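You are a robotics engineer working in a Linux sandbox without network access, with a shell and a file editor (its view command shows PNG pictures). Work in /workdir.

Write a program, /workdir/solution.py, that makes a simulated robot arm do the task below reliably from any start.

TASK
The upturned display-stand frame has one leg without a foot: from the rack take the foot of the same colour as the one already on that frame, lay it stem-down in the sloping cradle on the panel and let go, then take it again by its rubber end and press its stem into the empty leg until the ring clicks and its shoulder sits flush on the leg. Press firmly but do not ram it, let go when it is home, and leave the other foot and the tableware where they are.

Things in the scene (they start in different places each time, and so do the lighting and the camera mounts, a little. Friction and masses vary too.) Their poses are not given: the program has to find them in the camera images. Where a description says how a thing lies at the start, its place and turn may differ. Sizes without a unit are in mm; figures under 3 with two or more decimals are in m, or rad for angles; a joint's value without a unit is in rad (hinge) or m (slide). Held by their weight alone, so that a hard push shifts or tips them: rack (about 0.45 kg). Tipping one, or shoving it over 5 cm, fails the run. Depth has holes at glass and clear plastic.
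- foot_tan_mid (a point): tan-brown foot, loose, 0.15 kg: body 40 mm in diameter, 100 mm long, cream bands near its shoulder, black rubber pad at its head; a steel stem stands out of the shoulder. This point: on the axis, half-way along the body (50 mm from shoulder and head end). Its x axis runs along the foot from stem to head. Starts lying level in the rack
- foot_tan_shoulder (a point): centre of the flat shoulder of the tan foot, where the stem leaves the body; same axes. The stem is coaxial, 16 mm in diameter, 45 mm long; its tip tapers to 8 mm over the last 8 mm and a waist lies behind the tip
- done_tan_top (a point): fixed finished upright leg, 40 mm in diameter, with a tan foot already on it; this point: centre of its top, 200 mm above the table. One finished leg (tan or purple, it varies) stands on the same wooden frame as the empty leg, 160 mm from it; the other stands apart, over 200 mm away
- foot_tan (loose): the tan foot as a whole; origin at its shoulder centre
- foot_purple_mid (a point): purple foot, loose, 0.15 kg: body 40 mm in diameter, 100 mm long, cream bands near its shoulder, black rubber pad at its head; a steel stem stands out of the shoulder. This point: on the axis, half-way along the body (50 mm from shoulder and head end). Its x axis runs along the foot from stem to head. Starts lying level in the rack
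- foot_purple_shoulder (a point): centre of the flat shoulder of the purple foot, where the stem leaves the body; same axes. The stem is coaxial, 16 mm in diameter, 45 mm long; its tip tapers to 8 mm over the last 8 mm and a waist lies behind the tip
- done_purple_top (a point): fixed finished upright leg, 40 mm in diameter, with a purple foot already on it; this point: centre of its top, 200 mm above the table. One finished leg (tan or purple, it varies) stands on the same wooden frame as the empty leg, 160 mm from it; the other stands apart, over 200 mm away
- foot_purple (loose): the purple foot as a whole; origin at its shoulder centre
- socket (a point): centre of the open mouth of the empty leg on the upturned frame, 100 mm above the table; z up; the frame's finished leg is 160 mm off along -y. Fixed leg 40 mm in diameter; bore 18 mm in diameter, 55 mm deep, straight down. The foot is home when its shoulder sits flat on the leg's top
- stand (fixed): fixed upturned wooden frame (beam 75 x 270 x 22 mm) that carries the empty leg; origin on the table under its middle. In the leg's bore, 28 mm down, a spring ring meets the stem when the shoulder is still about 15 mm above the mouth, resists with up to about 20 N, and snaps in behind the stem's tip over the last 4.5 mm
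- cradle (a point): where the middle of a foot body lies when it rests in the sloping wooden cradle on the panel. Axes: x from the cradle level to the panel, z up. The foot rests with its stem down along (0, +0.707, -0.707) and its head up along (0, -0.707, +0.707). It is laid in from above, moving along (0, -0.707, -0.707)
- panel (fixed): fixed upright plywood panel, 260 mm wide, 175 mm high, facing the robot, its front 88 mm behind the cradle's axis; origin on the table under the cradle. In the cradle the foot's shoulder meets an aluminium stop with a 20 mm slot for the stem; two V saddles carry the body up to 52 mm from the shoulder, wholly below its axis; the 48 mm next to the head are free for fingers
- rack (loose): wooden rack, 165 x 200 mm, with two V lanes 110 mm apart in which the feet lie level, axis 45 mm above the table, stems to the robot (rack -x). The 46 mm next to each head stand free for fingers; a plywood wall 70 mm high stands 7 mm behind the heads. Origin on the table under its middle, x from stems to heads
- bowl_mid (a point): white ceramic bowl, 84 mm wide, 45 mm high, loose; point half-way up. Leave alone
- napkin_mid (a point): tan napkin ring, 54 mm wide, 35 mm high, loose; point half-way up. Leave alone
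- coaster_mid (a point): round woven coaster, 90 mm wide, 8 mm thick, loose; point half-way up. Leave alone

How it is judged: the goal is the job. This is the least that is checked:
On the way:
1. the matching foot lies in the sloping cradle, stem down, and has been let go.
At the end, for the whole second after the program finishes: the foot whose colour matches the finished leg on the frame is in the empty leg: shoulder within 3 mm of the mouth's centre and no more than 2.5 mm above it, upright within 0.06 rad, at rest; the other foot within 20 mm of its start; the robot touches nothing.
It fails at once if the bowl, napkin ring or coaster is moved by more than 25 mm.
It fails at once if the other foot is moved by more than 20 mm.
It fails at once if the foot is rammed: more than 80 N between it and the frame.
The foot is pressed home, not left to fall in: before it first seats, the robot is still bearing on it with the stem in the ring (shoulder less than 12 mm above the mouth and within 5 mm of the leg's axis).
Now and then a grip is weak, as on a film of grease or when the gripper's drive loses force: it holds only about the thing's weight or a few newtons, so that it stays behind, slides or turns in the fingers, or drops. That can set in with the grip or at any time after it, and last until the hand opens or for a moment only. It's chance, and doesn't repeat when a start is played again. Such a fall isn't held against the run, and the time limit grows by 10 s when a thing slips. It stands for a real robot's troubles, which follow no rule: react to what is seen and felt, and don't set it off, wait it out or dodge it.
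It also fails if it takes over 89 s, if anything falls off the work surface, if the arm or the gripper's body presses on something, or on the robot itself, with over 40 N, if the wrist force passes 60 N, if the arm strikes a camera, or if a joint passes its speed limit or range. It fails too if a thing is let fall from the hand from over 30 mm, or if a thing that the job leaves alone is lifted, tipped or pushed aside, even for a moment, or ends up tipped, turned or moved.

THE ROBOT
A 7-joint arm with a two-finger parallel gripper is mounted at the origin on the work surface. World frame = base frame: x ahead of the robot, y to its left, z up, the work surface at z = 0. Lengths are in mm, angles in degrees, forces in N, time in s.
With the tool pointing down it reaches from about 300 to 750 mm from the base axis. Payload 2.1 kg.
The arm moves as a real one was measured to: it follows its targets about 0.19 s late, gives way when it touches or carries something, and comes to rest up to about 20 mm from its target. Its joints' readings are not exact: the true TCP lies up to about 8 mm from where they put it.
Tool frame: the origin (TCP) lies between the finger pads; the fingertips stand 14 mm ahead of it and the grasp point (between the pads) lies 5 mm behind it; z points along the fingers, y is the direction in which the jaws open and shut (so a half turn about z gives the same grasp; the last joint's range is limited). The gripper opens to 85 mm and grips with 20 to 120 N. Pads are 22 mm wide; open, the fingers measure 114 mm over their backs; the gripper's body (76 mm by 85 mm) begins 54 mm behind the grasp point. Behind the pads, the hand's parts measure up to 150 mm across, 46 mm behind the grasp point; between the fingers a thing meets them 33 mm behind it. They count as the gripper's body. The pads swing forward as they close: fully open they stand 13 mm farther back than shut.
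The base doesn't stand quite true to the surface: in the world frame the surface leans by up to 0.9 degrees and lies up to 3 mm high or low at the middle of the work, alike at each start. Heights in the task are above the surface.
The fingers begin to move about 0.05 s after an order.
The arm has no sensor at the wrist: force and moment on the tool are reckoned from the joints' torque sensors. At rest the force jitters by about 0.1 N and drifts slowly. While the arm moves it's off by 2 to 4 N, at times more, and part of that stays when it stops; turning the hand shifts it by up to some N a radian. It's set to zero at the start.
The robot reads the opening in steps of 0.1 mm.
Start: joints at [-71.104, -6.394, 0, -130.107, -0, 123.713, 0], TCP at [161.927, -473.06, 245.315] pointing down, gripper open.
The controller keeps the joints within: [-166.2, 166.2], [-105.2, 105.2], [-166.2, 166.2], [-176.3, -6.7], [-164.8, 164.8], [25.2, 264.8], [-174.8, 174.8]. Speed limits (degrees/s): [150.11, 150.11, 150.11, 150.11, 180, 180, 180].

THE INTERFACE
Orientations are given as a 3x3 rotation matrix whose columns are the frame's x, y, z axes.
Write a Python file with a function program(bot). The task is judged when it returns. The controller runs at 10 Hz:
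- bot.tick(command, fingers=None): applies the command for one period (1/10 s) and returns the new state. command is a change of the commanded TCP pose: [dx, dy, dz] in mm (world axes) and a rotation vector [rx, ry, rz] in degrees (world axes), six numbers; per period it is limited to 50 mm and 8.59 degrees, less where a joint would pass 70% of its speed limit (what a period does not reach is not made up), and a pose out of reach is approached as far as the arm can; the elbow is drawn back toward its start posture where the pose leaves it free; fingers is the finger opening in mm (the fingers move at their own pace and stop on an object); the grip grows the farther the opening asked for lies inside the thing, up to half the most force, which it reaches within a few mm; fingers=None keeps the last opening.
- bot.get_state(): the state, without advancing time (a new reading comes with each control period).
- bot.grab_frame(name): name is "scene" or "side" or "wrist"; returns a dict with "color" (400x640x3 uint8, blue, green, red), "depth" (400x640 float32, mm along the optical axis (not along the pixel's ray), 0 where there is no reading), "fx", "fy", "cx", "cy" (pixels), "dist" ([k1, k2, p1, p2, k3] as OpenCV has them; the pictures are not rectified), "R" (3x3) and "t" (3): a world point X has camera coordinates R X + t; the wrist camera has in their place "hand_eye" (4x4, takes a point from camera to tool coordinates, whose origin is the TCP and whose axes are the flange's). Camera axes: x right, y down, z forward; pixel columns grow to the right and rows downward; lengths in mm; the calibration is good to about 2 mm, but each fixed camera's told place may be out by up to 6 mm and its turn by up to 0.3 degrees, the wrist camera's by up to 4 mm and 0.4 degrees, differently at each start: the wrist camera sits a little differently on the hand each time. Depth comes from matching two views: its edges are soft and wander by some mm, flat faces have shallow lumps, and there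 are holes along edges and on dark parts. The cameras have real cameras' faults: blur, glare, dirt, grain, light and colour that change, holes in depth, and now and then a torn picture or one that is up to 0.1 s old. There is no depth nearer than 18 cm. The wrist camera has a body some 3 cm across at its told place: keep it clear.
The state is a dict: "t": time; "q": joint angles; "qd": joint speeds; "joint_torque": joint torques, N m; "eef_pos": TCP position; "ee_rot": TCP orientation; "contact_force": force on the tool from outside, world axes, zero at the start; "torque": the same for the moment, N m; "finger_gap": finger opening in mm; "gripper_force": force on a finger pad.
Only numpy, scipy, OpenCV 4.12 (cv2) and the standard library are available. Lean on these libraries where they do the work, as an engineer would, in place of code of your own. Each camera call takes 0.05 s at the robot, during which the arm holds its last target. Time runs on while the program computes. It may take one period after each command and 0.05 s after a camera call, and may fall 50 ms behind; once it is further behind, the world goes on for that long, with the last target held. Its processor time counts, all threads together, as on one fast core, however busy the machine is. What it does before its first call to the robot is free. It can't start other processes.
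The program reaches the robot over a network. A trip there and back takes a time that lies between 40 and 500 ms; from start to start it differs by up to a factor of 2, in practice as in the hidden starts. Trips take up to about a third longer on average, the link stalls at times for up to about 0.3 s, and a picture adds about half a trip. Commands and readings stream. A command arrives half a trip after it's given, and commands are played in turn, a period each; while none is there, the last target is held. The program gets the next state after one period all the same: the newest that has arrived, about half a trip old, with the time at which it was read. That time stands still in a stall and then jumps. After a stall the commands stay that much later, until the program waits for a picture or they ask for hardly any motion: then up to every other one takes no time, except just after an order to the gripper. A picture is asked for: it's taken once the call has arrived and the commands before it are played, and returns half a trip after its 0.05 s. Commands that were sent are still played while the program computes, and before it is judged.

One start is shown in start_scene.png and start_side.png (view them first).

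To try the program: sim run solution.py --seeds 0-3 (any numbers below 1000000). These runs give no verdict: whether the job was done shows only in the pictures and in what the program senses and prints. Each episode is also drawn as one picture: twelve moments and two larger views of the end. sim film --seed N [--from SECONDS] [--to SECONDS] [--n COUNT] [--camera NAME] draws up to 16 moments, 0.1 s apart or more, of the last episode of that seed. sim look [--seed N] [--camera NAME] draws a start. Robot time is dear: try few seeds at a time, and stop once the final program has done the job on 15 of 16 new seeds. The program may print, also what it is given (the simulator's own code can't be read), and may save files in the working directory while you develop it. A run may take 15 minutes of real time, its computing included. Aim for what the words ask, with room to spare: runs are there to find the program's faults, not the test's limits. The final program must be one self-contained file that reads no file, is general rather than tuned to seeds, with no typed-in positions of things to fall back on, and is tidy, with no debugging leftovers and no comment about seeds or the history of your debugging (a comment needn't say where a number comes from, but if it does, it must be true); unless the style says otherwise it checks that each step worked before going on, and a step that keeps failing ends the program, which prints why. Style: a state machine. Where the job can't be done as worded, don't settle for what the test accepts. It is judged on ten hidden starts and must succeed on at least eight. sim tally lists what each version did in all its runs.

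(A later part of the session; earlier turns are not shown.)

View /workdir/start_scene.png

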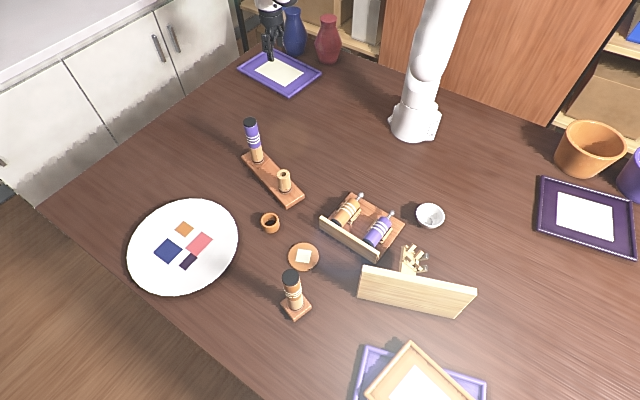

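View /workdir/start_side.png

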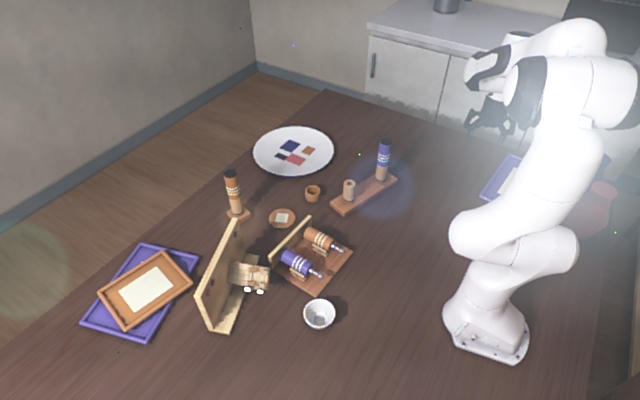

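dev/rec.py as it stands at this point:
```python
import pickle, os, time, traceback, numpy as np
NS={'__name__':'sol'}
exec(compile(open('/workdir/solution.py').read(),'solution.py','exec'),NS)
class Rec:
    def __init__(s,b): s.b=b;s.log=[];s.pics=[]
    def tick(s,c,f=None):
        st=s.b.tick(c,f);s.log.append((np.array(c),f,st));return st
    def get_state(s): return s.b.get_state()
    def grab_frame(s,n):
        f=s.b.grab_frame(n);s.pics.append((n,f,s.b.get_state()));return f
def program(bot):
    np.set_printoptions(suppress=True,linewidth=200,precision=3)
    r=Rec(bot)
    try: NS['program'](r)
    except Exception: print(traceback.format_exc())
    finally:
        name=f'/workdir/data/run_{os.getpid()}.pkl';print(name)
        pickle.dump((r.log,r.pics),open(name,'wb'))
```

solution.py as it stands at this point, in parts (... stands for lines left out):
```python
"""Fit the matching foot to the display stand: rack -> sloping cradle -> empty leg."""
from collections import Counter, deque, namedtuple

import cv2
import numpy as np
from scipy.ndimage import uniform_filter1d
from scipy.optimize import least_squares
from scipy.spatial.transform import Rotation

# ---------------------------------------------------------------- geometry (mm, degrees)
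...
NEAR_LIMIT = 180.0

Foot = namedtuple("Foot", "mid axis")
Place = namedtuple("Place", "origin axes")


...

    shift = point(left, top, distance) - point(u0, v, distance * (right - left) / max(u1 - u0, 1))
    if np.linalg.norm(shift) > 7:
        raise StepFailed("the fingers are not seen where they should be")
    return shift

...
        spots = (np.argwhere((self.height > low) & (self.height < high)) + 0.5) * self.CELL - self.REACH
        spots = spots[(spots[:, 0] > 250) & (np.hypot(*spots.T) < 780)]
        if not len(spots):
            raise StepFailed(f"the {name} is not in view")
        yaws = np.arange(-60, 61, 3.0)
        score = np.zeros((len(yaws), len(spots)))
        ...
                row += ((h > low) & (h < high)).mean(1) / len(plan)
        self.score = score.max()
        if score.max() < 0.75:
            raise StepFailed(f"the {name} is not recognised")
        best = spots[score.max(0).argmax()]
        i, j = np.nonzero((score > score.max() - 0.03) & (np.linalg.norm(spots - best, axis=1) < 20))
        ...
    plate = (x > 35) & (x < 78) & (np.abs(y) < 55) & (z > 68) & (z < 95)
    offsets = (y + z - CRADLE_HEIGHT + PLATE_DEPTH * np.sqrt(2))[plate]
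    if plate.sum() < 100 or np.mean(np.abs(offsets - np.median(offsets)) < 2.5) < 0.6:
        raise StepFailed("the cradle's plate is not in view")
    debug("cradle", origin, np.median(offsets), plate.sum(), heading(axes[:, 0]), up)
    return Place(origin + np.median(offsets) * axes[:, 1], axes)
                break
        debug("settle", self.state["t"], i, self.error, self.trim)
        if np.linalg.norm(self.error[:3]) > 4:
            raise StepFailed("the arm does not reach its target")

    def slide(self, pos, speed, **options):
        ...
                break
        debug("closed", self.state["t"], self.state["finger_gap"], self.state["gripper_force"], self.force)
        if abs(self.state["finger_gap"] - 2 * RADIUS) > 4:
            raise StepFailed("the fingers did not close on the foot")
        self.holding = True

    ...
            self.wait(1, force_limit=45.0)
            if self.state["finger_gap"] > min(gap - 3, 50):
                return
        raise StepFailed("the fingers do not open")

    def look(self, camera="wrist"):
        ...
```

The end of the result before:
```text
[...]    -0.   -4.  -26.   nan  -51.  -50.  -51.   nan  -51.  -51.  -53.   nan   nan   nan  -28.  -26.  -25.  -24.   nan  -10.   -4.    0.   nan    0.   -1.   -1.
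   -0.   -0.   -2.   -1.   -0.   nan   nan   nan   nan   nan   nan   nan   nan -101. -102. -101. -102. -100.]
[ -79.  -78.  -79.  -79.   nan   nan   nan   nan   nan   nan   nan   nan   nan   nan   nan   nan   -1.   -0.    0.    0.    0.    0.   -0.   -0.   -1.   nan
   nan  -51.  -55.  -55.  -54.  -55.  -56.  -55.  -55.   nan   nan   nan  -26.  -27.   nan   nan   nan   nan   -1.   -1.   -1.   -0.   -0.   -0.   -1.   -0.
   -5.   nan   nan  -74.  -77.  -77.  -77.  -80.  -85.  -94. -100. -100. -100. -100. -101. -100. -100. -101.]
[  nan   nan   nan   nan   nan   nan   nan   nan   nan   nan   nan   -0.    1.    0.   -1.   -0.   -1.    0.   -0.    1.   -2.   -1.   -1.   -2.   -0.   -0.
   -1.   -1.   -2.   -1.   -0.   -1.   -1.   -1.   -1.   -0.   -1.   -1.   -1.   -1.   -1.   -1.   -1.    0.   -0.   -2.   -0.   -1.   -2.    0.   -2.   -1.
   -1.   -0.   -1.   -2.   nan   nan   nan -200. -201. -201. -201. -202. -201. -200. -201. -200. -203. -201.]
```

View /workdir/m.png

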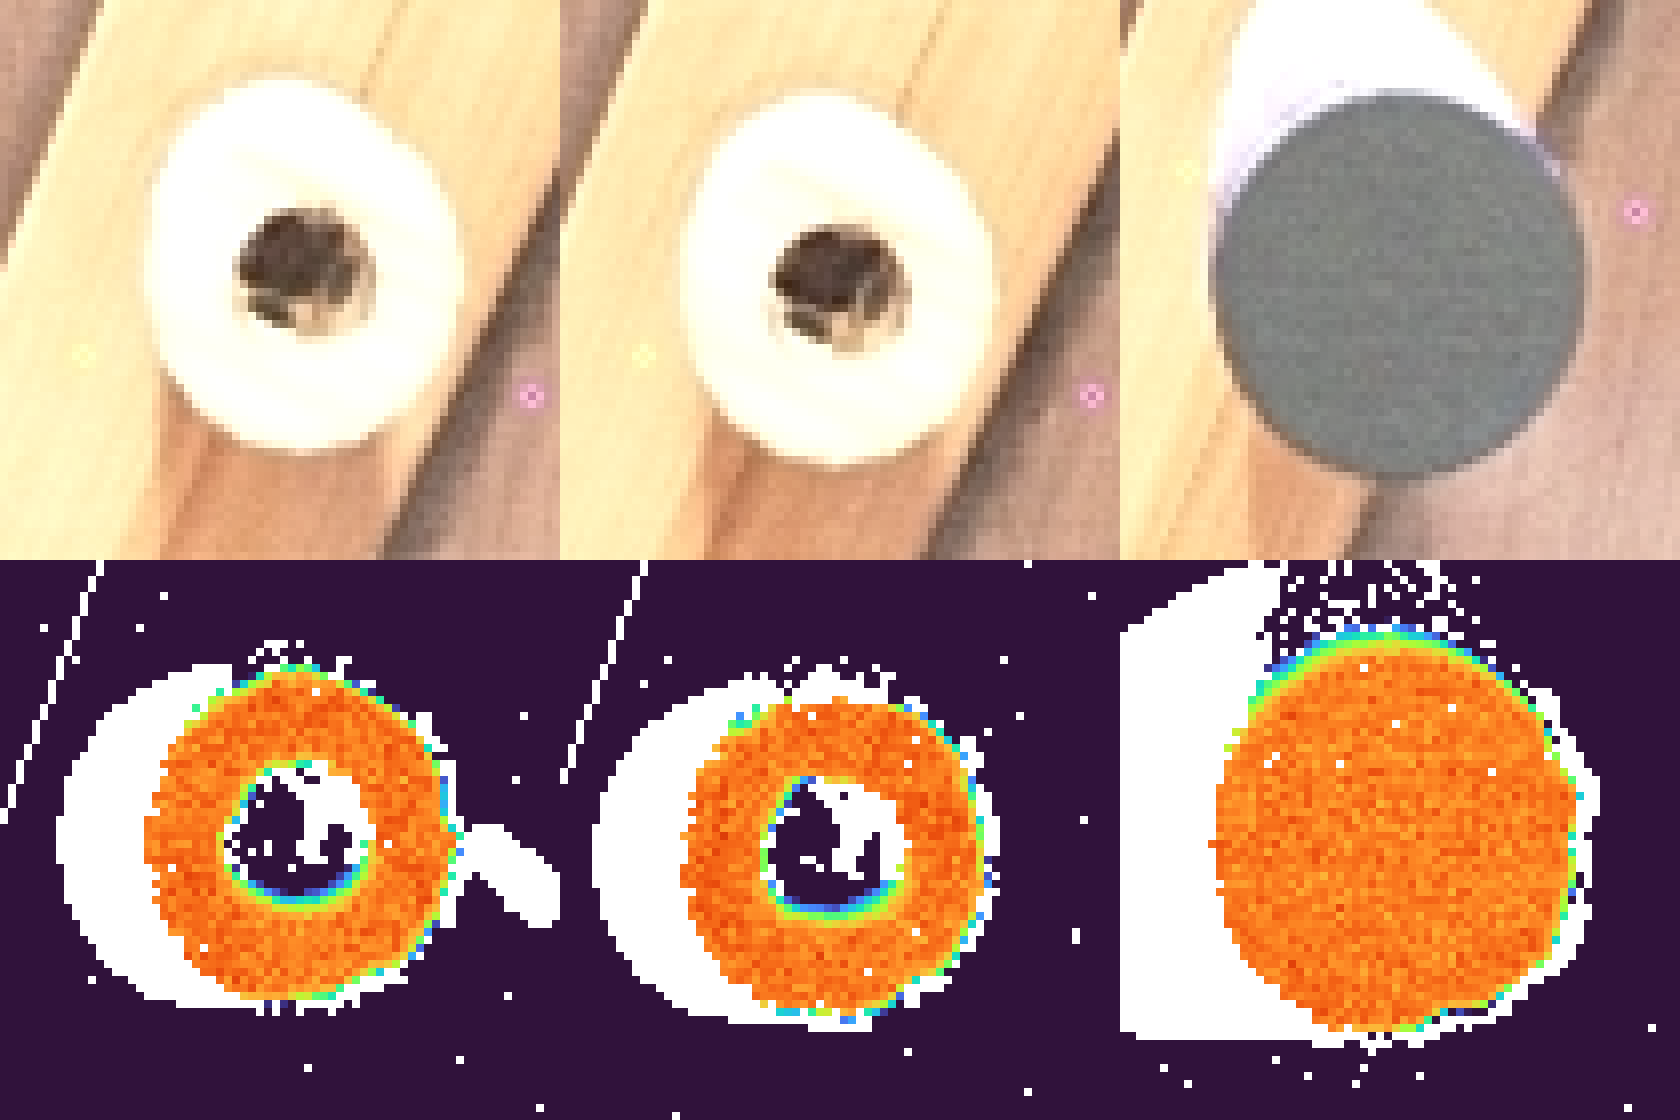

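```bash
cd /workdir; cat > solution.py <<'E'
"""Fit the matching foot to the display stand: rack -> sloping cradle -> empty leg.

The fixed cameras tell roughly where things are. Each thing is then measured with the
wrist camera from close by, with the hand already turned as it will be for the action,
so that the errors of the arm's joints largely cancel. `Job` is the state machine.

Lengths are in mm, angles in degrees, forces in N.
"""
from collections import Counter, deque, namedtuple
from itertools import product

import cv2
import numpy as np
from scipy.ndimage import gaussian_filter1d, uniform_filter1d
from scipy.optimize import least_squares
from scipy.spatial.transform import Rotation

# ------------------------------------------------------------------------------ geometry

X, Y, Z = np.eye(3)
RADIUS, HALF = 20.0, 50.0               # the foot's body: radius and half length
STEM, STEM_RADIUS = 45.0, 8.0
STEM_OUTLINE = ([12, 12.5, 27, 33, 37, 45], [8, 5, 5, 8, 8, 4])   # from the shoulder; radius
LEG_HEIGHT, LEG_PITCH = 100.0, 160.0
LANE_HEIGHT, LANE_PITCH = 45.0, 110.0
PANEL_OFFSET = 88.0                     # from the cradle's axis to the panel's front
CRADLE_HEIGHT = 120.0                   # middle of a resting foot, above the table
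PLATE_DEPTH = 29.5                      # from a resting foot's axis to the cradle's sloping plate
GRASP_POINT = -5.0 * Z                  # in the tool frame
FINGERTIP = 14.0

Foot = namedtuple("Foot", "mid axis")   # middle of the body; unit vector from stem to head
Place = namedtuple("Place", "origin axes")


class StepFailed(Exception):
    """A step's check did not pass."""


class Dropped(StepFailed):
    """The foot has left the fingers."""


def debug(*a):
    print("   ", *[np.round(x, 2) if isinstance(x, (float, np.ndarray, np.floating)) else x for x in a])


def norm(v):
    return np.linalg.norm(v, axis=-1)


def unit(v):
    return v / norm(v)[..., None]


def turn(axis, degrees=1.0):
    return Rotation.from_rotvec(axis * degrees, degrees=True).as_matrix()


def turn_between(to, start):
    return Rotation.from_matrix(to @ start.T).as_rotvec(degrees=True)


def angle_between(a, b):
    return np.degrees(np.arccos(np.clip(a @ b, -1, 1)))


def heading(v):
    return np.degrees(np.arctan2(v[1], v[0]))


def twist_at(pos, direction):
    """Heading of a direction relative to the line from the base, which the last joint supplies."""
    return (heading(direction) - heading(pos) + 180) % 360 - 180


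def at_height(pos, z):
    return np.append(pos[:2], z)


def axes_from(x, y):
    y = unit(y - (y @ x) * x)
    return np.column_stack([x, y, np.cross(x, y)])


def hand_down(yaw):
    return turn(Z, yaw) @ np.diag([1.0, -1.0, -1.0])


def hold(point, from_head, pitch):
    """A foot between the pads (tool frame) whose axis passes `point`, `from_head` below its head.

    At pitch 0 it lies across the fingers, stem toward the camera; at 90 it continues them.
    """
    axis = turn(Y, pitch)[:, 0]
    return Foot(point + (from_head - HALF) * axis, axis)


def pitch_of(held):
    return np.degrees(np.arctan2(-held.axis[2], held.axis[0]))


def tip_of(foot):
    return foot.mid - (HALF + STEM) * foot.axis


def tool_pose(foot, jaws, held):
    """The TCP pose that puts a foot, held as `held`, at `foot`, with the jaws along `jaws`."""
    rot = axes_from(foot.axis, jaws) @ turn(Y, -pitch_of(held))
    return foot.mid - rot @ held.mid, rot


def along_and_off(points, foot):
    d = points - foot.mid
    s = d @ foot.axis
    return s, np.sqrt(np.maximum(np.einsum("...i,...i", d, d) - s * s, 0))


def foot_distance(points, foot):
    """Signed distance from the foot's surface."""
    def capped(a, b):
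        return np.hypot(np.maximum(a, 0), np.maximum(b, 0)) + np.minimum(np.maximum(a, b), 0)

    s, r = along_and_off(points, foot)
    return np.minimum(capped(np.abs(s) - HALF, r - RADIUS),
                      capped(np.abs(s + HALF) - STEM, r - np.interp(-s - HALF, *STEM_OUTLINE)))


END_HOLD = hold(GRASP_POINT, 25.0, 90.0)

# -------------------------------------------------------------------------------- vision


def fit_plane(points, normal, tolerances, name):
    """Point on, and normal of, the main plane in `points`, refitted on ever closer inliers."""
    if len(points) < 100:
        raise StepFailed(f"the {name} is not in view")
    origin = np.median(points, axis=0)
    for tolerance in tolerances:
        near = points[np.abs((points - origin) @ normal) < tolerance]
        if len(near) < 50:
            raise StepFailed(f"the {name} does not look flat")
        origin = near.mean(0)
        least = np.linalg.eigh(np.cov(near.T))[1][:, 0]
        normal = least * np.sign(least @ normal)
    return origin, normal


def optics_of(frame):
    """The camera matrix, and each pixel's ray at unit depth."""
    lens = np.array([[frame["fx"], 0, frame["cx"]], [0, frame["fy"], frame["cy"]], [0, 0, 1]])
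    rows, cols = frame["depth"].shape
    pixels = np.mgrid[:cols, :rows].T.astype(np.float32).reshape(-1, 1, 2)
    flat = cv2.undistortPoints(pixels, lens, np.asarray(frame["dist"])).reshape(rows, cols, 2)
    return lens, np.dstack([flat, np.ones((rows, cols), np.float32)])


class View:
    """A picture from a camera at `eye` with axes `rot`, and its depth as world points."""

    def __init__(self, frame, lens, rays, rot, eye):
        self.colour, self.depth = frame["color"], frame["depth"]
        self.lens, self.distortion, self.rays = lens, np.asarray(frame["dist"]), rays
        self.rot, self.eye = rot, eye
        self.valid = self.depth > 0
        self.points = (rays * self.depth[..., None]) @ rot.T + eye

    def table(self, around, radius):
        p = self.points[::4, ::4][self.valid[::4, ::4]]
        p = p[(np.abs(p[:, 2]) < 25) & (norm(p[:, :2] - around[:2]) < radius)]
        return fit_plane(p, Z, (10, 5, 3, 2.5), "table")

    def depth_behind(self, points):
        """How far behind each world point the seen surface lies; NaN where there is no reading."""
        local = (points - self.eye) @ self.rot
        pixels = cv2.projectPoints(local, np.zeros(3), np.zeros(3), self.lens, self.distortion)[0]
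        u, v = np.rint(pixels[:, 0].T.clip(-1, 9999)).astype(int)
        rows, cols = self.depth.shape
        seen = self.depth[v.clip(0, rows - 1), u.clip(0, cols - 1)]
        known = (seen > 0) & (u >= 0) & (u < cols) & (v >= 0) & (v < rows)
        return np.where(known, seen - local[:, 2], np.nan)


def purpleness(colours):
    """Positive for purple, negative for tan."""
    if len(colours) < 10:
        return 0.0
    blue, green = colours[:, 0].astype(float), colours[:, 1].astype(float)
    return float(np.mean((blue - green) / (blue + green + 20)))


def hand_outline(mask):
    """The part of a wrist-picture mask that hangs together with the hand at the picture's bottom."""
    solid = cv2.morphologyEx(mask.astype(np.uint8), cv2.MORPH_OPEN, np.ones((3, 3), np.uint8))
    labels = cv2.connectedComponents(solid)[1]
    return (labels == np.bincount(labels[-1], solid[-1]).argmax()) & (solid > 0)


def camera_shift(frame):
    """How far the wrist camera sits from its told place (camera axes), from the open fingers.

    The fingers are too near for depth, so they show as a sharp hole in it. Their top edge and
    their right-hand edges (the left-hand ones carry a stereo shadow) are compared with the
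    pixels at which they lie on average.
    """
    top, left, right, distance = 254.2, 259.9, 440.0, 140.0
    mask = hand_outline(frame["depth"] == 0)
    v = np.median(mask[:, np.r_[215:245, 375:405]].argmax(0))
    row = int(min(v, 360))
    u0 = np.median([230 + mask[row + k, 230:].argmin() for k in range(12, 32)])
    u1 = np.median([390 + mask[row + k, 390:].argmin() - 0.9 * (k - 15) for k in range(2, 30)])

    def point(u, v, z):
        return z * np.array([(u - frame["cx"]) / frame["fx"], (v - frame["cy"]) / frame["fy"], 1])

    shift = point(left, top, distance) - point(u0, v, distance * (right - left) / max(u1 - u0, 1))
    if norm(shift) > 6:
        raise StepFailed("the fingers are not seen where they should be")
    return shift


def patch(x0, x1, y0, y1, step=10):
    return np.mgrid[x0:x1 + 1:step, y0:y1 + 1:step].reshape(2, -1).T


# Each fixture from above, in its own frame: patches, and the heights between which each lies.
PANEL_PLAN = [(patch(0, 0, -10, 10), 70, 135),                  # cradle
              (patch(20, 60, -10, 20), 60, 135),                # its bracket
              (patch(93, 93, -125, 125), 150, 195),             # panel
              (np.vstack([patch(93, 93, -150, -140, 5), patch(93, 93, 140, 150, 5)]), -1, 150)]
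FRAME_PLAN = [(patch(-12, 12, -12, 12, 6), 75, 115),            # empty leg
              (patch(-12, 12, -172, -148, 6), 160, 220),        # finished leg
              (patch(-20, 20, -120, -40, 20), 10, 40)]          # beam
RACK_PLAN = [(patch(-45, 45, -10, 10), 50, 80),                 # right-hand foot
             (patch(-45, 45, 100, 120), 50, 80),                # left-hand foot
             (patch(62, 62, -35, 145), 55, 85),                 # wall
             (patch(-45, 35, 45, 65), -1, 35)]                  # gap between the feet


class HeightMap:
    """Height above the table of all that stands around the robot, from several views."""

    CELL, REACH, CEILING = 5.0, 900.0, 220.0

    def __init__(self, views):
        clouds, colours = [], []
        for view in views:
            floor, up = view.table(np.zeros(3), self.REACH)
            height = (view.points - floor) @ up
            keep = view.valid & (height > 8) & (height < self.CEILING)
            p = np.column_stack([view.points[keep][:, :2], height[keep]])
            inside = (norm(p[:, :2]) > 200) & (norm(p[:, :2]) < self.REACH)
            clouds.append(p[inside])
            colours.append(view.colour[keep][inside])
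        self.points, self.colours = np.vstack(clouds), np.vstack(colours)
        grid = np.zeros([int(2 * self.REACH / self.CELL)] * 2, np.float32)
        np.maximum.at(grid, self.cells(self.points), self.points[:, 2].astype(np.float32))
        self.height = cv2.medianBlur(grid, 3)

    def cells(self, points):
        index = ((points[..., :2].clip(-self.REACH, self.REACH - 1) + self.REACH) / self.CELL).astype(int)
        return index[..., 0], index[..., 1]

    def spots(self, mask):
        return (np.argwhere(mask) + 0.5) * self.CELL - self.REACH

    def strip(self, start, end, radius):
        mask = np.zeros(self.height.shape, np.uint8)
        ends = [tuple(int(i) for i in self.cells(p)[::-1]) for p in (start, end)]
        return cv2.line(mask, *ends, 1, int(2 * radius / self.CELL)) > 0

    def highest(self, start, end, radius):
        return float(self.height[self.strip(start, end, radius)].max())

    def purpleness(self, centre, radius, low, high):
        p = self.points
        near = norm(p[:, :2] - centre[:2]) < radius
        return purpleness(self.colours[near & (p[:, 2] > low) & (p[:, 2] < high)])

    def find(self, name, plan):
        """Where, within the arm's reach and facing it, the plan matches best."""
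        _, low, high = plan[0]
        spots = self.spots((self.height > low) & (self.height < high))
        spots = spots[(spots[:, 0] > 200) & (norm(spots) < 780)]
        yaws = np.arange(-60, 61, 3.0)
        score = np.zeros((len(yaws), len(spots)))
        for row, yaw in zip(score, yaws):
            for samples, low, high in plan:
                h = self.height[self.cells(spots[:, None] + samples @ turn(Z, yaw)[:2, :2].T)]
                row += ((h > low) & (h < high)).mean(1) / len(plan)
        if score.max(initial=0) < 0.8:
            raise StepFailed(f"the {name} is not recognised")
        best = spots[score.max(0).argmax()]
        i, j = np.nonzero((score > score.max() - 0.03) & (norm(spots - best) < 20))
        return Place(np.append(spots[j].mean(0), 0.0), turn(Z, yaws[i].mean()))

    def new_things(self, before):
        """Where a foot's middle would be in each lump that the earlier map lacks, largest first."""
        grown = self.height - cv2.dilate(before.height, np.ones((3, 3))) > 12
        grown = cv2.morphologyEx(grown.astype(np.uint8), cv2.MORPH_OPEN, np.ones((4, 4), np.uint8))
        count, labels = cv2.connectedComponents(grown)
        lumps = sorted((labels == i for i in range(1, count)), key=lambda lump: -lump.sum())
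        return [np.append(self.spots(lump).mean(0), max(np.median(self.height[lump]) - RADIUS, RADIUS))
                for lump in lumps]


def fit_cylinder(points, foot):
    across = np.linalg.svd(foot.axis[None])[2][1:]

    def moved(v):
        return Foot(foot.mid + v[:2] @ across, unit(foot.axis + v[2:] @ across / HALF))

    return moved(least_squares(lambda v: along_and_off(points, moved(v))[1] - RADIUS, np.zeros(4),
                               loss="cauchy", ftol=1e-4).x)


def place_along_axis(view, foot):
    """Slide and flip a foot along its axis to suit the depth picture; also the share that agrees."""
    line = foot.mid + np.arange(-170.0, 171.0)[:, None] * foot.axis
    _, facing, side = axes_from(foot.axis, view.eye - foot.mid).T

    def votes(radius, angles, tolerance):
        gap = np.array([view.depth_behind(line + radius * (np.cos(a) * facing + np.sin(a) * side))
                        for a in np.radians(angles)])
        return ((np.abs(gap) < tolerance) * 1.0 - (gap > tolerance)).mean(0)

    body = uniform_filter1d(votes(RADIUS, (-30, -15, 0, 15, 30), 4.0), int(2 * HALF) + 1, mode="constant")
    i = int(np.flatnonzero(body > body.max() - 0.005).mean().clip(95, len(line) - 96))
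    stem = votes(STEM_RADIUS - 1, (-20, 0, 20), 7.0)
    behind, ahead = stem[i - 90:i - 55].mean(), stem[i + 56:i + 91].mean()
    return Foot(line[i], foot.axis * (1 if behind >= ahead else -1)), body[i]


def find_foot(view, near, purple):
    """The foot of the wanted colour near a point, however it lies, or None.

    Surface points moved inward by the radius gather on the foot's axis, which RANSAC finds.
    """
    region = view.valid & (norm(view.points - near) < 80) & (view.points[..., 2] > 15)
    weight = cv2.blur(view.valid.astype(np.float32), (5, 5))
    smooth = view.rays * (cv2.blur(view.depth, (5, 5)) / np.maximum(weight, 0.01))[..., None]
    v, u = np.array(np.nonzero(region[2:-2, 2:-2])) + 2
    normals = np.cross(smooth[v + 2, u] - smooth[v - 2, u], smooth[v, u + 2] - smooth[v, u - 2])
    normals = unit(normals @ view.rot.T + 1e-9)
    points, colours = view.points[v, u], view.colour[v, u]
    centres = points - RADIUS * normals
    rng = np.random.default_rng(0)
    unexplained = np.arange(len(points))

    def support(foot, index):
        s, r = along_and_off(centres[index], foot)
        return index[(r < 4) & (np.abs(s) < 65) & (np.abs(normals[index] @ foot.axis) < 0.3)]

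    for _ in range(3):
        if len(unexplained) < 200:
            break
        a, b, sample = rng.choice(unexplained, (3, 20000))
        span = norm(centres[a] - centres[b])
        axis = (centres[a] - centres[b]) / np.maximum(span, 1)[:, None]
        askew = np.maximum(np.abs((axis * normals[a]).sum(1)), np.abs((axis * normals[b]).sum(1)))
        curved = (normals[a] * normals[b]).sum(1) < 0.95
        pairs = np.flatnonzero((span > 25) & (span < 90) & (askew < 0.2) & curved)[:300]
        guesses = [Foot((centres[a[k]] + centres[b[k]]) / 2, axis[k]) for k in pairs]
        if not guesses:
            break
        foot = max(guesses, key=lambda guess: len(support(guess, sample[:1500])))
        foot, _ = place_along_axis(view, fit_cylinder(points[support(foot, unexplained)], foot))
        s, r = along_and_off(points, foot)
        on = (np.abs(s) < HALF - 5) & (np.abs(r - RADIUS) < 3) & (along_and_off(centres, foot)[1] < 8)
        if on.sum() > 100:
            foot, agreement = place_along_axis(view, fit_cylinder(points[on], foot))
            debug("foot", foot.mid, foot.axis, agreement, purpleness(colours[on]), on.sum())
            if agreement > 0.5 and (purpleness(colours[on]) > 0) == purple:
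                return foot
        unexplained = unexplained[foot_distance(points[unexplained], foot) > 4]
    return None


def find_held(view, pose, expected):
    """How the foot sits in the hand (tool frame).

    Most of it is too near for depth. The model is fitted to the right-hand edge of the hole it
    leaves in the depth picture, and to whatever depth there is on its far end.
    """
    pos, rot = pose
    points = (view.points - pos) @ rot
    seen = view.valid & (np.abs(points[..., 1]) < RADIUS + 5) & (norm(points) < 140)
    mask = hand_outline(~view.valid | seen).astype(np.uint8)
    edge = np.vstack([c[:, 0] for c in cv2.findContours(mask, cv2.RETR_LIST, cv2.CHAIN_APPROX_NONE)[0]])
    edge = edge[(edge[:, 0] > 335) & (edge[:, 0] < 395) & (edge[:, 1] > 1) & (edge[:, 1] < 236)]
    if len(edge) < 12:
        raise StepFailed("the foot is not seen in the hand")
    u, v = edge[::len(edge) // 70 + 1].T
    depths = np.arange(75, 270, 1.5)[:, None]
    sight_lines = (view.eye - pos) @ rot + (view.rays[v, u] @ view.rot.T @ rot)[:, None] * depths
    surface = points[cv2.erode(seen.astype(np.uint8), np.ones((5, 5), np.uint8)) > 0]
    surface = surface[::len(surface) // 50 + 1]
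    s = (GRASP_POINT - expected.mid) @ expected.axis
    pivot, pitch = expected.mid + s * expected.axis, pitch_of(expected)

    def model(change):
        return hold(pivot + change[:3], HALF - s, pitch + change[3])

    def misfit(change):
        foot = model(change)
        return np.r_[foot_distance(sight_lines, foot).min(1), foot_distance(surface, foot),
                     change * [1, 1, 1, 0.2]]

    def agreement(fit):
        return np.mean(np.abs(fit.fun[:-4]) < 1.2)

    fits = []
    for swing, slide in [(0, 0), (20, 0), (0, 15), (45, 0), (45, 12), (70, 5), (90, 5), (-20, 0)]:
        if pitch + swing < 125:
            start = np.append(-slide * turn(Y, pitch + swing)[:, 0], swing)
            fits.append(least_squares(misfit, start, loss="cauchy", xtol=1e-3, ftol=1e-3, max_nfev=25))
            if agreement(fits[0]) > 0.85 and norm(fits[0].x) < 5:
                break
    best = min(fits, key=lambda fit: fit.cost)
    debug("held", best.x, agreement(best), len(fits), len(u), len(surface))
    if agreement(best) < 0.6:
        raise StepFailed("the foot's place in the hand is unclear")
    return model(best.x * [1, 0, 1, 1])


def bands_moved(before, after):
    """Whether the markings of a foot held across the fingers shifted between two wrist pictures."""
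    def edges(view):
        strip = view.colour[150:345, 322:358].astype(np.float32).mean(1)
        return gaussian_filter1d(np.log(strip + 20), 1.5, axis=0, order=1)

    match = cv2.matchTemplate(edges(after), edges(before)[15:-15], cv2.TM_CCOEFF_NORMED)[:, 0]
    debug("bands", match[13:18].max(), match.max(), match.argmax() - 15)
    return match[13:18].max() < max(0.55, match.max() - 0.05)


def find_cradle(view, guess):
    """The panel's frame, from three planes: the table, the panel's front and the sloping plate."""
    floor, up = view.table(guess.origin, 350)
    p = view.points[view.valid]
    p = p[norm(p - guess.origin - CRADLE_HEIGHT * Z) < 200]
    height = (p - floor) @ up
    x, y, _ = ((p - guess.origin) @ guess.axes).T
    face = p[(np.abs(x - PANEL_OFFSET) < 25) & (np.abs(y) < 115) & (height > 30) & (height < 165)]
    wall, inward = fit_plane(face, guess.axes[:, 0], (10, 4, 2, 2), "panel")
    axes = axes_from(up, inward)[:, [1, 2, 0]]
    origin = guess.origin + ((floor - guess.origin) @ up) * up
    origin = origin + ((wall - origin) @ axes[:, 0] - PANEL_OFFSET) * axes[:, 0]
    x, y, z = ((p - origin) @ axes).T
    plate = (x > 35) & (x < 78) & (np.abs(y) < 55) & (z > 68) & (z < 95)
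    offsets = (y + z - CRADLE_HEIGHT + PLATE_DEPTH * np.sqrt(2))[plate]
    if len(offsets) < 100 or np.mean(np.abs(offsets - np.median(offsets)) < 2.5) < 0.6:
        raise StepFailed("the cradle's plate is not in view")
    debug("cradle", origin, np.median(offsets), plate.sum(), heading(axes[:, 0]))
    return Place(origin + np.median(offsets) * axes[:, 1], axes)


def find_top(view, guess, height):
    """Centre of an upright leg's or foot's round top, the table's normal, and the top's height."""
    floor, up = view.table(guess, 300)
    h = (view.points - floor) @ up
    near = view.valid & (norm(view.points[..., :2] - guess[:2]) < 40)
    high = h[near & (h > height - 10) & (h < height + 30)]
    if len(high) < 200:
        raise StepFailed("the top is not in view")
    level = np.median(high[high > np.percentile(high, 90) - 4])
    v, u = np.nonzero(near & (np.abs(h - level) < 4))
    hull = cv2.convexHull(np.column_stack([u, v]).astype(np.int32))
    disc = cv2.fillConvexPoly(np.zeros(h.shape, np.uint8), hull, 1)
    u, v = cv2.findContours(disc, cv2.RETR_EXTERNAL, cv2.CHAIN_APPROX_NONE)[0][0][:, 0].T
    # Depth wears away right-hand edges more than left-hand ones, which moves the disc 0.7 px.
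    rays = (view.rays[v, u] + 0.7 / view.lens[0, 0] * X) @ view.rot.T
    rim = view.eye + rays * ((level + (floor - view.eye) @ up) / (rays @ up))[:, None]
    fit = least_squares(lambda c: norm(rim[:, :2] - c[:2]) - c[2], np.append(rim[:, :2].mean(0), RADIUS),
                        loss="cauchy", f_scale=0.7)
    debug("top", fit.x, level, np.median(np.abs(fit.fun)))
    if abs(fit.x[2] - RADIUS) > 2.5 or np.median(np.abs(fit.fun)) > 0.9:
        raise StepFailed("the top does not look round")
    return np.append(fit.x[:2], rim[:, 2].mean()), up, level


def in_the_way(points, pose, gap):
    """How many of the points the open hand would sweep through on its way to `pose`."""
    x, y, z = ((points - pose[0]) @ pose[1]).T
    across, wide = np.abs(x), np.abs(y)
    fingers = (across < 12) & (wide < gap / 2 + 15) & (z < FINGERTIP)
    links = (across < 20) & (wide < gap / 3 + 47) & (z < -35)
    body = (across < 43) & (wide < 43) & (z < -55)
    camera = (np.abs(x + 80) < 25) & (wide < 30) & (z < -105)
    return int((fingers | links | body | camera).sum())

# -------------------------------------------------------------------------------- motion


LINKS = [(0, 333, 0), (0, 0, -90), (0, 316, 90), (82.5, 0, 90), (-82.5, 384, -90), (0, 0, 90), (88, 0, 90)]
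DITHER = np.array([0.35, -0.35, 0.3, 0.75, -1.2, 0.5, 2.0])     # degrees, joint by joint
JOINT_STEP = 9.0                                                # most a joint is asked for per period


def jacobian(state):
    """TCP motion (mm, degrees) per degree of each joint. LINKS are modified DH parameters."""
    rot, origin, axes, origins = np.eye(3), np.zeros(3), [], []
    joints = Rotation.from_euler("XZ", [(link[2], q) for link, q in zip(LINKS, state["q"])], degrees=True)
    for (a, d, _), joint in zip(LINKS, joints.as_matrix()):
        origin = origin + a * rot[:, 0] + d * rot @ joint[:, 2]
        rot = rot @ joint
        axes.append(rot[:, 2])
        origins.append(origin)
    return np.hstack([np.radians(np.cross(axes, state["eef_pos"] - np.array(origins))), axes]).T


class Arm:
    """Motion, gripper and cameras.

    The joints stick within about a degree of their targets. For fine moves the target is dithered
    at 5 Hz, which frees them while hardly shaking the hand, and a trim learns the remaining sag.
    """

    def __init__(self, bot):
        self.bot = bot
        self.state = bot.get_state()
        self.goal = self.sent = self.pose
        self.trim = np.zeros(6)
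        self.past = deque([(*self.goal, self.trim)] * 8, maxlen=8)
        self.errors, self.forces = deque(maxlen=2), deque(maxlen=2)
        self.sign = 1
        self.fingers, self.holding = None, False
        self.optics, self.shift = {}, None

    @property
    def pose(self):
        return np.array(self.state["eef_pos"]), np.array(self.state["ee_rot"])

    @property
    def error(self):
        """Goal minus TCP position in tool axes; like the force, a mean over one dither cycle."""
        return np.mean(self.errors, axis=0) @ self.goal[1]

    @property
    def force(self):
        return np.mean(self.forces, axis=0)

    def step(self, pos, rot, dither=0.0, learn=None, force_limit=22.0):
        """One period toward a pose. `learn` projects on the directions in which the trim may adapt."""
        self.sign = -self.sign
        offset = self.trim + self.sign * dither * jacobian(self.state) @ DITHER
        target = pos + offset[:3], turn(offset[3:]) @ rot
        command = np.r_[target[0] - self.sent[0], turn_between(target[1], self.sent[1])]
        self.state = self.bot.tick(command, self.fingers)
        self.goal, self.sent = (pos, rot), target
        self.past.append((pos, rot, self.trim))
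        here, facing = self.pose
        self.errors.append(pos - here)
        self.forces.append(self.state["contact_force"])
        if learn is not None:
            # The reading answers the commands of about half a second ago.
            sag = np.mean([np.r_[p - here, turn_between(r, facing)] + trim
                           for p, r, trim in list(self.past)[:4]], axis=0)
            change = 0.3 * (sag - self.trim)
            self.trim = self.trim + np.r_[learn @ change[:3], change[3:]]
        if self.holding and self.state["finger_gap"] < 2 * RADIUS - 7:
            raise Dropped("the foot slipped out of the fingers")
        if norm(self.force) > force_limit:
            raise StepFailed(f"the hand met {norm(self.force):.0f} N of resistance")

    def wait(self, ticks, **options):
        for _ in range(ticks):
            self.step(*self.goal, **options)

    def move(self, *poses, speed=330.0, blend=4, **options):
        """Straight lines through the poses, with corners and ends rounded over `blend` periods."""
        pos, rot = self.goal
        recent = deque([self.goal] * blend, maxlen=blend)
        ahead = list(poses)
        resting = 0
        while ahead or resting < blend - 1:
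            if ahead:
                rest = np.r_[ahead[0][0] - pos, turn_between(ahead[0][1], rot)]
                joints = np.linalg.pinv(jacobian(self.state), 1e-3) @ rest
                ticks = max(norm(rest[:3]) * 10 / speed, norm(rest[3:]) / 7, np.abs(joints).max() / JOINT_STEP, 1)
                pos, rot = pos + rest[:3] / ticks, turn(rest[3:] / ticks) @ rot
                if ticks == 1:
                    ahead.pop(0)
            else:
                resting += 1
            recent.append((pos, rot))
            positions, rotations = zip(*recent)
            self.step(np.mean(positions, axis=0), Rotation.from_matrix(rotations).mean().as_matrix(), **options)

    def slide(self, pos, speed, **options):
        """A slow, straight move, held to its line."""
        way = unit(pos - self.goal[0])
        self.move((pos, self.goal[1]), speed=speed, blend=2, dither=1.0,
                  learn=np.eye(3) - np.outer(way, way), **options)

    def settle(self, tolerance):
        """Servo until the TCP stays within `tolerance` (tool axes) of its goal."""
        self.wait(4, dither=1.0)
        inside = 0
        for i in range(25):
            self.step(*self.goal, dither=1.0, learn=np.eye(3))
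            straight = norm(turn_between(self.goal[1], self.pose[1])) < 1.0
            inside = inside + 1 if straight and np.all(np.abs(self.error) < tolerance) else 0
            if inside == 2:
                break
        debug("settle", self.state["t"], i, self.error, self.trim)
        if norm(self.error) > 5:
            raise StepFailed("the arm does not reach its target")

    def close(self):
        self.fingers = 2 * RADIUS - 15
        for _ in range(15):
            before = self.state
            self.wait(1)
            gap = self.state["finger_gap"]
            if gap < 2 * RADIUS + 4 and self.state["t"] > before["t"] and before["finger_gap"] - gap < 0.4:
                break
        debug("closed", self.state["t"], gap, self.state["gripper_force"])
        if abs(gap - 2 * RADIUS) > 4:
            raise StepFailed("the fingers did not close on the foot")
        if self.state["gripper_force"] < 20:
            raise StepFailed("the grip is weak")
        self.holding = True

    def open(self, gap):
        self.holding, self.fingers = False, gap
        for _ in range(20):
            self.wait(1, force_limit=np.inf)
            if self.state["finger_gap"] > 2 * RADIUS + 8:
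                return
        raise StepFailed("the fingers do not open")

    def calibrate(self):
        self.shift = camera_shift(self.bot.grab_frame("wrist"))
        debug("shift", self.shift)

    def snap(self, camera="wrist"):
        frame = self.bot.grab_frame(camera)
        self.state = self.bot.get_state()
        if camera not in self.optics:
            self.optics[camera] = optics_of(frame)
        if camera != "wrist":
            rot = np.asarray(frame["R"]).T
            return View(frame, *self.optics[camera], rot, -rot @ frame["t"])
        mount, (pos, rot) = np.asarray(frame["hand_eye"]), self.pose
        eye = pos + rot @ mount[:3] @ np.append(self.shift, 1)
        return View(frame, *self.optics[camera], rot @ mount[:3, :3], eye)

    def look(self):
        """A wrist picture taken at rest, so that the pose read with it is the pose it was taken at."""
        self.wait(6)
        for _ in range(5):
            view = self.snap()
            speed = jacobian(self.state) @ self.state["qd"]
            if norm(speed[:3]) < 5 and norm(speed[3:]) < 1:
                break
            debug("moving", speed)
        return view

# ------------------------------------------------------------------------------- the job


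class Job:
    """The state machine. Each state does one step, checks it, and returns the next state.

    survey > locate > pick > carry > lay > inspect > regrasp > align > insert > press > verify

    A failed step backs out and goes on at `fallback`. A lost foot leads to `search`, and one that
    is not quite home to `regrip`.
    """

    MAX_FAILURES = 4

    def __init__(self, bot):
        self.arm = Arm(bot)
        self.map = self.cradle = self.purple = None
        self.socket, self.up, self.leg_height = None, Z, LEG_HEIGHT
        self.foot = self.held = None            # the foot in the world, and in the hand
        self.obstacles = self.floor = None
        self.press_force = 24.0
        self.fallback = self.way_out = None

    def run(self):
        failures = Counter()
        state = self.survey
        while state:
            print(f"{self.arm.state['t']:5.1f} s  {state.__name__}")
            if state != self.back_out:
                self.fallback, self.way_out = state, None
            try:
                state = state()
            except StepFailed as why:
                failures[state.__name__] += 1
                print(f"         {state.__name__} failed: {why}")
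                if failures[state.__name__] >= self.MAX_FAILURES:
                    print(f"Stopped: {state.__name__} keeps failing ({why}).")
                    return
                if isinstance(why, Dropped):
                    self.arm.holding, self.fallback = False, self.search
                state = self.back_out
        print("Done: the foot is home.")

    # -- helpers

    def rest(self):
        """A foot at rest in the cradle, the jaws' direction there, and the way out of the cradle."""
        origin, axes = self.cradle
        return Foot(origin + CRADLE_HEIGHT * axes[:, 2], axes @ unit(Z - Y)), -axes[:, 0], axes @ unit(Z + Y)

    def in_cradle(self, foot):
        rest = self.rest()[0]
        return norm(foot.mid - rest.mid) < 10 and angle_between(foot.axis, rest.axis) < 6

    def travel(self, pos, rot):
        """Go up, across above everything that stands in between, and down."""
        here, facing = self.arm.goal
        hang = 120.0 if self.arm.holding else FINGERTIP
        level = max(self.map.highest(here, pos, 50) + hang + 20, self.map.highest(here, pos, 125) + 35)
        start, end = at_height(here, max(level, here[2])), at_height(pos, max(level, pos[2]))
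        yaws = [heading(p) + twist_at(p, np.cross(r[:, 1], -Z)) for p, r in ((here, facing), (pos, rot))]
        middle = [((start + end) / 2, hand_down(np.mean(yaws)))] if np.ptp(yaws) > 150 else []
        self.arm.move((start, facing), *middle, (end, rot), (pos, rot), speed=400.0, blend=5)

    def take(self, foot, pose, gap):
        """Come in along the fingers, close them, and note how the foot sits in the hand."""
        arm, (pos, rot) = self.arm, pose
        self.way_out = [(pos - 50 * rot[:, 2], rot)]
        arm.fingers = gap
        arm.move(*self.way_out, speed=180.0, blend=3, dither=1.0)
        arm.settle((4.0, 2.0, 6.0))
        arm.slide(pos, 70.0, force_limit=15.0)
        arm.settle((1.8, 1.0, 2.0))
        arm.close()
        here, facing = arm.pose
        axis = foot.axis @ facing
        self.held = Foot((foot.mid - here) @ facing * [1, 0, 1], unit(axis * [1, 0, 1]))
        debug("in hand", (foot.mid - here) @ facing, axis)

    def put_back(self, pose):
        self.arm.move(pose, speed=60.0, blend=2)
        self.arm.wait(4)
        self.arm.holding = False
        raise StepFailed("the foot moved in the fingers as it was lifted")

    def slip(self, view):
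        """The foot as the wrist camera sees it in the hand, and how far its tip is from where it was."""
        seen = find_held(view, self.arm.pose, self.held)
        shift = tip_of(seen) - tip_of(self.held)
        debug("tip shift", shift)
        return seen, norm(np.cross(shift, self.held.axis)), abs(shift @ self.held.axis)

    # -- states

    def survey(self):
        arm = self.arm
        arm.calibrate()
        self.map = HeightMap([arm.snap("scene"), arm.snap("side")])
        self.cradle = self.map.find("panel", PANEL_PLAN)
        frame = self.map.find("frame", FRAME_PLAN)
        rack = self.map.find("rack", RACK_PLAN)
        self.socket = frame.origin + LEG_HEIGHT * Z
        wanted = self.map.purpleness(frame.origin - LEG_PITCH * frame.axes[:, 1], 32, 110, 190)
        lanes = [rack.origin + LANE_HEIGHT * Z + y * rack.axes[:, 1] for y in (0, LANE_PITCH)]
        shades = [self.map.purpleness(lane, 30, 50, 75) for lane in lanes]
        debug("survey", self.cradle.origin, heading(self.cradle.axes[:, 0]), self.socket, lanes[0], wanted, shades)
        if abs(wanted) < 0.02 or np.ptp(shades) < 0.04:
            raise StepFailed("the colours cannot be told apart")
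        self.purple = wanted > 0
        self.foot = Foot(lanes[np.argmax(shades) if self.purple else np.argmin(shades)], rack.axes[:, 0])
        self.map.height[self.map.strip(tip_of(self.foot), self.foot.mid + 25 * self.foot.axis, 30)] = 10
        return self.locate

    def locate(self):
        """Measure the loose foot from above."""
        self.fallback = self.search
        mid, axis = self.foot
        over = mid + 25 * unit(at_height(axis, 0))
        self.arm.fingers = 85.0
        self.travel(at_height(over, max(mid[2] + 115, self.map.highest(over, over, 75) + 30)),
                    hand_down(heading(over) + np.clip(twist_at(over, axis), -168, 168)))
        view = self.arm.look()
        foot = find_foot(view, mid, self.purple) or find_foot(self.arm.snap(), mid, self.purple)
        if foot is None:
            raise StepFailed("the foot is not where it was expected")
        self.foot = foot
        if norm(foot.mid - mid) > 25 or angle_between(foot.axis, axis) > 20:
            self.fallback = self.locate
            raise StepFailed("the foot has moved")
        self.floor = view.table(mid, 300)
        points = view.points[view.valid]
        points = np.vstack([points[norm(points - mid) < 170], self.map.points[self.map.points[:, 2] > 140]])
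        self.obstacles = points[foot_distance(points, foot) > 6]
        return self.pick

    def pick(self):
        """Take the foot across its free end, in the roomiest way, and test the grip with a short lift."""
        self.fallback = self.locate
        arm, foot = self.arm, self.foot
        pitch = np.degrees(np.arcsin(foot.axis[2]))
        if pitch < -35:
            raise StepFailed("the foot stands on its head")
        jaws = hand_down(heading(foot.mid) + np.clip(twist_at(foot.mid, foot.axis), -168, 168))[:, 1]
        aligned = Foot(foot.mid, unit(foot.axis - (foot.axis @ jaws) * jaws))
        options = []
        for depth, from_head, gap in product((10, 4, -2), (30, 20, 12), (66, 52)):
            pose = tool_pose(aligned, jaws, hold(-depth * Z, from_head, max(pitch, 0)))
            if (pose[0] - self.floor[0]) @ self.floor[1] > FINGERTIP + 1.5:
                options.append((in_the_way(self.obstacles, pose, gap) + 15 * len(options), pose, gap))
        crowding, pose, gap = min(options, key=lambda option: option[0], default=(np.inf, None, None))
        debug("options", [o[0] for o in options])
        if crowding > 600:
            raise StepFailed("there is no room for the fingers beside the foot")
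        self.take(aligned, pose, gap)
        before = arm.snap()
        arm.move((pose[0] + 24 * Z, pose[1]), speed=80.0, blend=2)
        arm.wait(2)
        if bands_moved(before, arm.snap()) and bands_moved(before, arm.snap()):
            self.put_back(pose)
        return self.carry

    def carry(self):
        """Bring the foot to where the camera sees the cradle beside it, and measure both."""
        rest, jaws, out = self.rest()
        pos, rot = tool_pose(rest, jaws, self.held)
        spot = pos + 60 * out + 60 * Z + 110 * jaws - 50 * rot[:, 0] * np.sin(np.radians(pitch_of(self.held)))
        self.travel(spot, rot)
        view = self.arm.look()
        seen, swung, slid = self.slip(view)
        if swung > 8 or slid > 5:
            print("         the foot has shifted in the fingers")
            self.held = seen
        self.cradle = find_cradle(view, self.cradle)
        if angle_between(self.arm.goal[1] @ self.held.axis, rest.axis) > 50:
            raise StepFailed("the foot has swung too far to be laid with the hand turned this way")
        return self.lay

    def lay(self):
        """Set the shoulder down just above the stop, lay the body on the saddles, and let go.

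        A foot that has swung in the fingers comes in at its present slope and is then tipped about
        its shoulder, which works whether the grip has recovered or still lets it swing.
        """
        self.fallback = self.carry
        arm = self.arm
        rest, jaws, out = self.rest()
        shoulder = rest.mid - HALF * rest.axis
        arrival = unit(axes_from(jaws, arm.goal[1] @ self.held.axis)[:, 1])

        def pose(above_stop, above_saddles, swing=1.0):
            axis = unit(rest.axis + swing * (arrival - rest.axis))
            mid = shoulder + above_stop * rest.axis + above_saddles * out + HALF * axis
            return tool_pose(Foot(mid, axis), jaws, self.held)

        hover, rot = pose(5, 28)
        self.way_out = [(hover + 35 * Z, rot)]
        arm.move((hover + 45 * Z, rot), (hover, rot), speed=180.0, dither=1.0)
        arm.settle((2.5, 1.0, 3.0))
        arm.slide(pose(5, 3)[0], 50.0, force_limit=15.0)
        arm.move(*[pose(4, -1, swing) for swing in (1, 0.67, 0.33, 0)], pose(-1, -1, 0),
                 speed=50.0, blend=2, dither=1.0)
        arm.wait(6, dither=1.0)
        debug("laid", arm.state["t"], arm.error, arm.force @ rot)
        if norm(arm.error) > 11:
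            raise StepFailed("the foot does not go into the cradle")
        arm.open(64.0)
        self.fallback, self.way_out = self.inspect, None
        pos, rot = arm.goal
        arm.move((pos + 25 * out + 50 * Z, rot), speed=150.0, blend=2)
        return self.inspect

    def inspect(self):
        """Check that the foot rests in the cradle, and measure it from the side it is taken from."""
        self.fallback = self.search
        rest, jaws, out = self.rest()
        pos, rot = tool_pose(rest, jaws, END_HOLD)
        spot = pos + 55 * rest.axis + 55 * out
        self.arm.fingers = 85.0
        if norm(self.arm.goal[0] - spot) < 120:
            self.arm.move((spot, rot))
        else:
            self.travel(spot, rot)
        foot = find_foot(self.arm.look(), rest.mid, self.purple)
        if foot is None or not self.in_cradle(foot):
            foot = find_foot(self.arm.snap(), rest.mid, self.purple)
        if foot is None or not self.in_cradle(foot):
            raise StepFailed("the foot is not seen resting in the cradle")
        debug("rest err", (foot.mid - rest.mid) @ axes_from(rest.axis, jaws), foot.axis @ axes_from(rest.axis, jaws))
        self.foot = Foot(foot.mid, unit(foot.axis + rest.axis))
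        return self.regrasp

    def regrasp(self):
        """Take the foot by its rubber end, and test the grip with a short lift."""
        self.fallback = self.inspect
        rest, jaws, out = self.rest()
        pos, rot = pose = tool_pose(self.foot, jaws, END_HOLD)
        self.take(self.foot, pose, 66.0)
        self.arm.move((pos + 28 * out + 5 * rest.axis, rot), speed=80.0, blend=2)
        self.arm.wait(2)
        for _ in range(2):
            try:
                _, swung, slid = self.slip(self.arm.snap())
            except Dropped:
                raise
            except StepFailed:
                continue
            if swung < 8 and slid < 8:
                return self.align
        self.put_back(pose)

    def align(self):
        """Bring the foot upright to where the camera sees the empty leg beside it, and measure both."""
        _, jaws, _ = self.rest()
        pos, rot = tool_pose(Foot(self.socket + (HALF + STEM + 25) * Z, Z), jaws, self.held)
        self.travel(pos + 55 * np.cross(jaws, -Z), rot)
        view = self.arm.look()
        seen, swung, slid = self.slip(view)
        turned = angle_between(seen.axis, self.held.axis)
        if swung > 4 or slid > 6:
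            print("         the foot has shifted in the fingers")
            self.held = seen
        else:
            self.held = Foot((seen.mid + self.held.mid) / 2, unit(seen.axis + self.held.axis))
        if turned > 5:
            raise StepFailed("the foot does not hang upright")
        self.socket, self.up, self.leg_height = find_top(view, self.socket, LEG_HEIGHT)
        return self.insert

    def home(self):
        return tool_pose(Foot(self.socket + HALF * self.up, self.up), self.rest()[1], self.held)

    def insert(self):
        """Lower the stem into the bore, down to the ring."""
        self.fallback = self.align
        arm, up = self.arm, self.up
        home, rot = self.home()
        self.way_out = [(home + (STEM + 20) * up, rot)]
        arm.move((home + (STEM + 20) * up, rot), (home + (STEM + 10) * up, rot), speed=150.0, blend=3, dither=1.0)
        arm.settle((0.8, 0.8, 3.0))
        free = arm.force @ up
        for _ in range(40):
            height = (arm.pose[0] - home) @ up
            if height < 27:
                debug("entered", arm.state["t"], arm.error, arm.force @ rot)
                return self.press
            if arm.force @ up - free > 9:
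                break
            arm.step(arm.goal[0] - 2.5 * up, rot, dither=1.0)
        raise StepFailed("the stem does not enter the bore")

    def press(self):
        """Build up the force, more gently as it grows, until the shoulder is down; then let go."""
        self.fallback = self.verify
        arm, up = self.arm, self.up
        home, rot = self.home()
        free = np.clip(arm.force @ up, -5, 0)
        for _ in range(70):
            height, force = (arm.pose[0] - home) @ up, arm.force @ up - free
            debug("press", arm.state["t"], (arm.pose[0] - home) @ rot, force) if _ % 4 == 0 else 0
            if force > (self.press_force if height < 5 else 30):
                break
            arm.step(arm.goal[0] - np.clip(0.13 * (28 - force), 0.7, 2.5) * up, rot, dither=0.6, force_limit=40.0)
        debug("pressed", arm.state["t"], (arm.pose[0] - home) @ rot, arm.force @ rot)
        eased = arm.goal[0] + ((arm.pose[0] - arm.goal[0]) @ up - 3) * up
        arm.move((eased, rot), speed=150.0, blend=2, force_limit=np.inf)
        arm.wait(2, force_limit=np.inf)
        arm.open(85.0)
        return self.verify

    def verify(self):
        """Draw back, and check by the height of the foot's top that its shoulder sits on the leg."""
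        pos, rot = self.arm.goal
        jaws = self.rest()[1]
        spot = self.socket + 205 * self.up + 45 * np.cross(jaws, -Z)
        self.way_out = [(at_height(pos, spot[2] - 40), rot)]
        self.arm.move(*self.way_out, (spot, axes_from(np.cross(jaws, -Z), jaws)), speed=250.0, force_limit=40.0)
        top, _, height = find_top(self.arm.look(), self.socket, 2 * LEG_HEIGHT)
        gap = height - self.leg_height - 2 * HALF
        print(f"         the shoulder is {gap:.1f} mm above the leg")
        if gap < 1.8 and norm(top[:2] - self.socket[:2]) < 8:
            return None
        self.foot = Foot(top - HALF * self.up, self.up)
        self.fallback, self.way_out = self.regrip, None
        raise StepFailed("the foot is not home")

    def regrip(self):
        """Take a foot that stands in the leg afresh, to press it harder."""
        self.fallback = self.verify
        self.take(self.foot, tool_pose(self.foot, self.rest()[1], END_HOLD), 66.0)
        self.press_force = 29.0
        return self.press

    def search(self):
        """Find a lost foot among the things that were not there at the start."""
        arm = self.arm
        here, facing = arm.goal
        arm.fingers = 85.0
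        arm.move((at_height(here, max(here[2], 265)), hand_down(heading(np.cross(facing[:, 1], -Z)))))
        view = arm.look()
        now = HeightMap([view, arm.snap("scene"), arm.snap("side")])
        lumps = now.new_things(self.map)
        debug("lumps", np.array(lumps))
        for lump in lumps[:3]:
            if norm(lump[:2] - self.socket[:2]) < 20 and lump[2] > LEG_HEIGHT + HALF:
                return self.verify
            if not 270 < norm(lump[:2]) < 780:
                continue
            foot = find_foot(view, lump, self.purple)
            if foot is None:
                rot = hand_down(heading(lump))
                self.travel(at_height(lump + 30 * rot[:, 0], 235), rot)
                view = arm.look()
                foot = find_foot(view, lump, self.purple)
            if foot is not None:
                self.foot = foot
                return self.inspect if self.in_cradle(foot) else self.locate
        raise StepFailed("the foot is not found within reach")

    def back_out(self):
        """Leave a failed step by the way it came in."""
        arm = self.arm
        if not arm.holding and arm.state["finger_gap"] < 2 * RADIUS + 8:
            arm.open(60.0)
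        if self.way_out:
            arm.move(*self.way_out, speed=150.0, blend=2, force_limit=np.inf)
        return self.fallback


def program(bot):
    Job(bot).run()
E
sim run dev/rec.py --seeds 0-3
```

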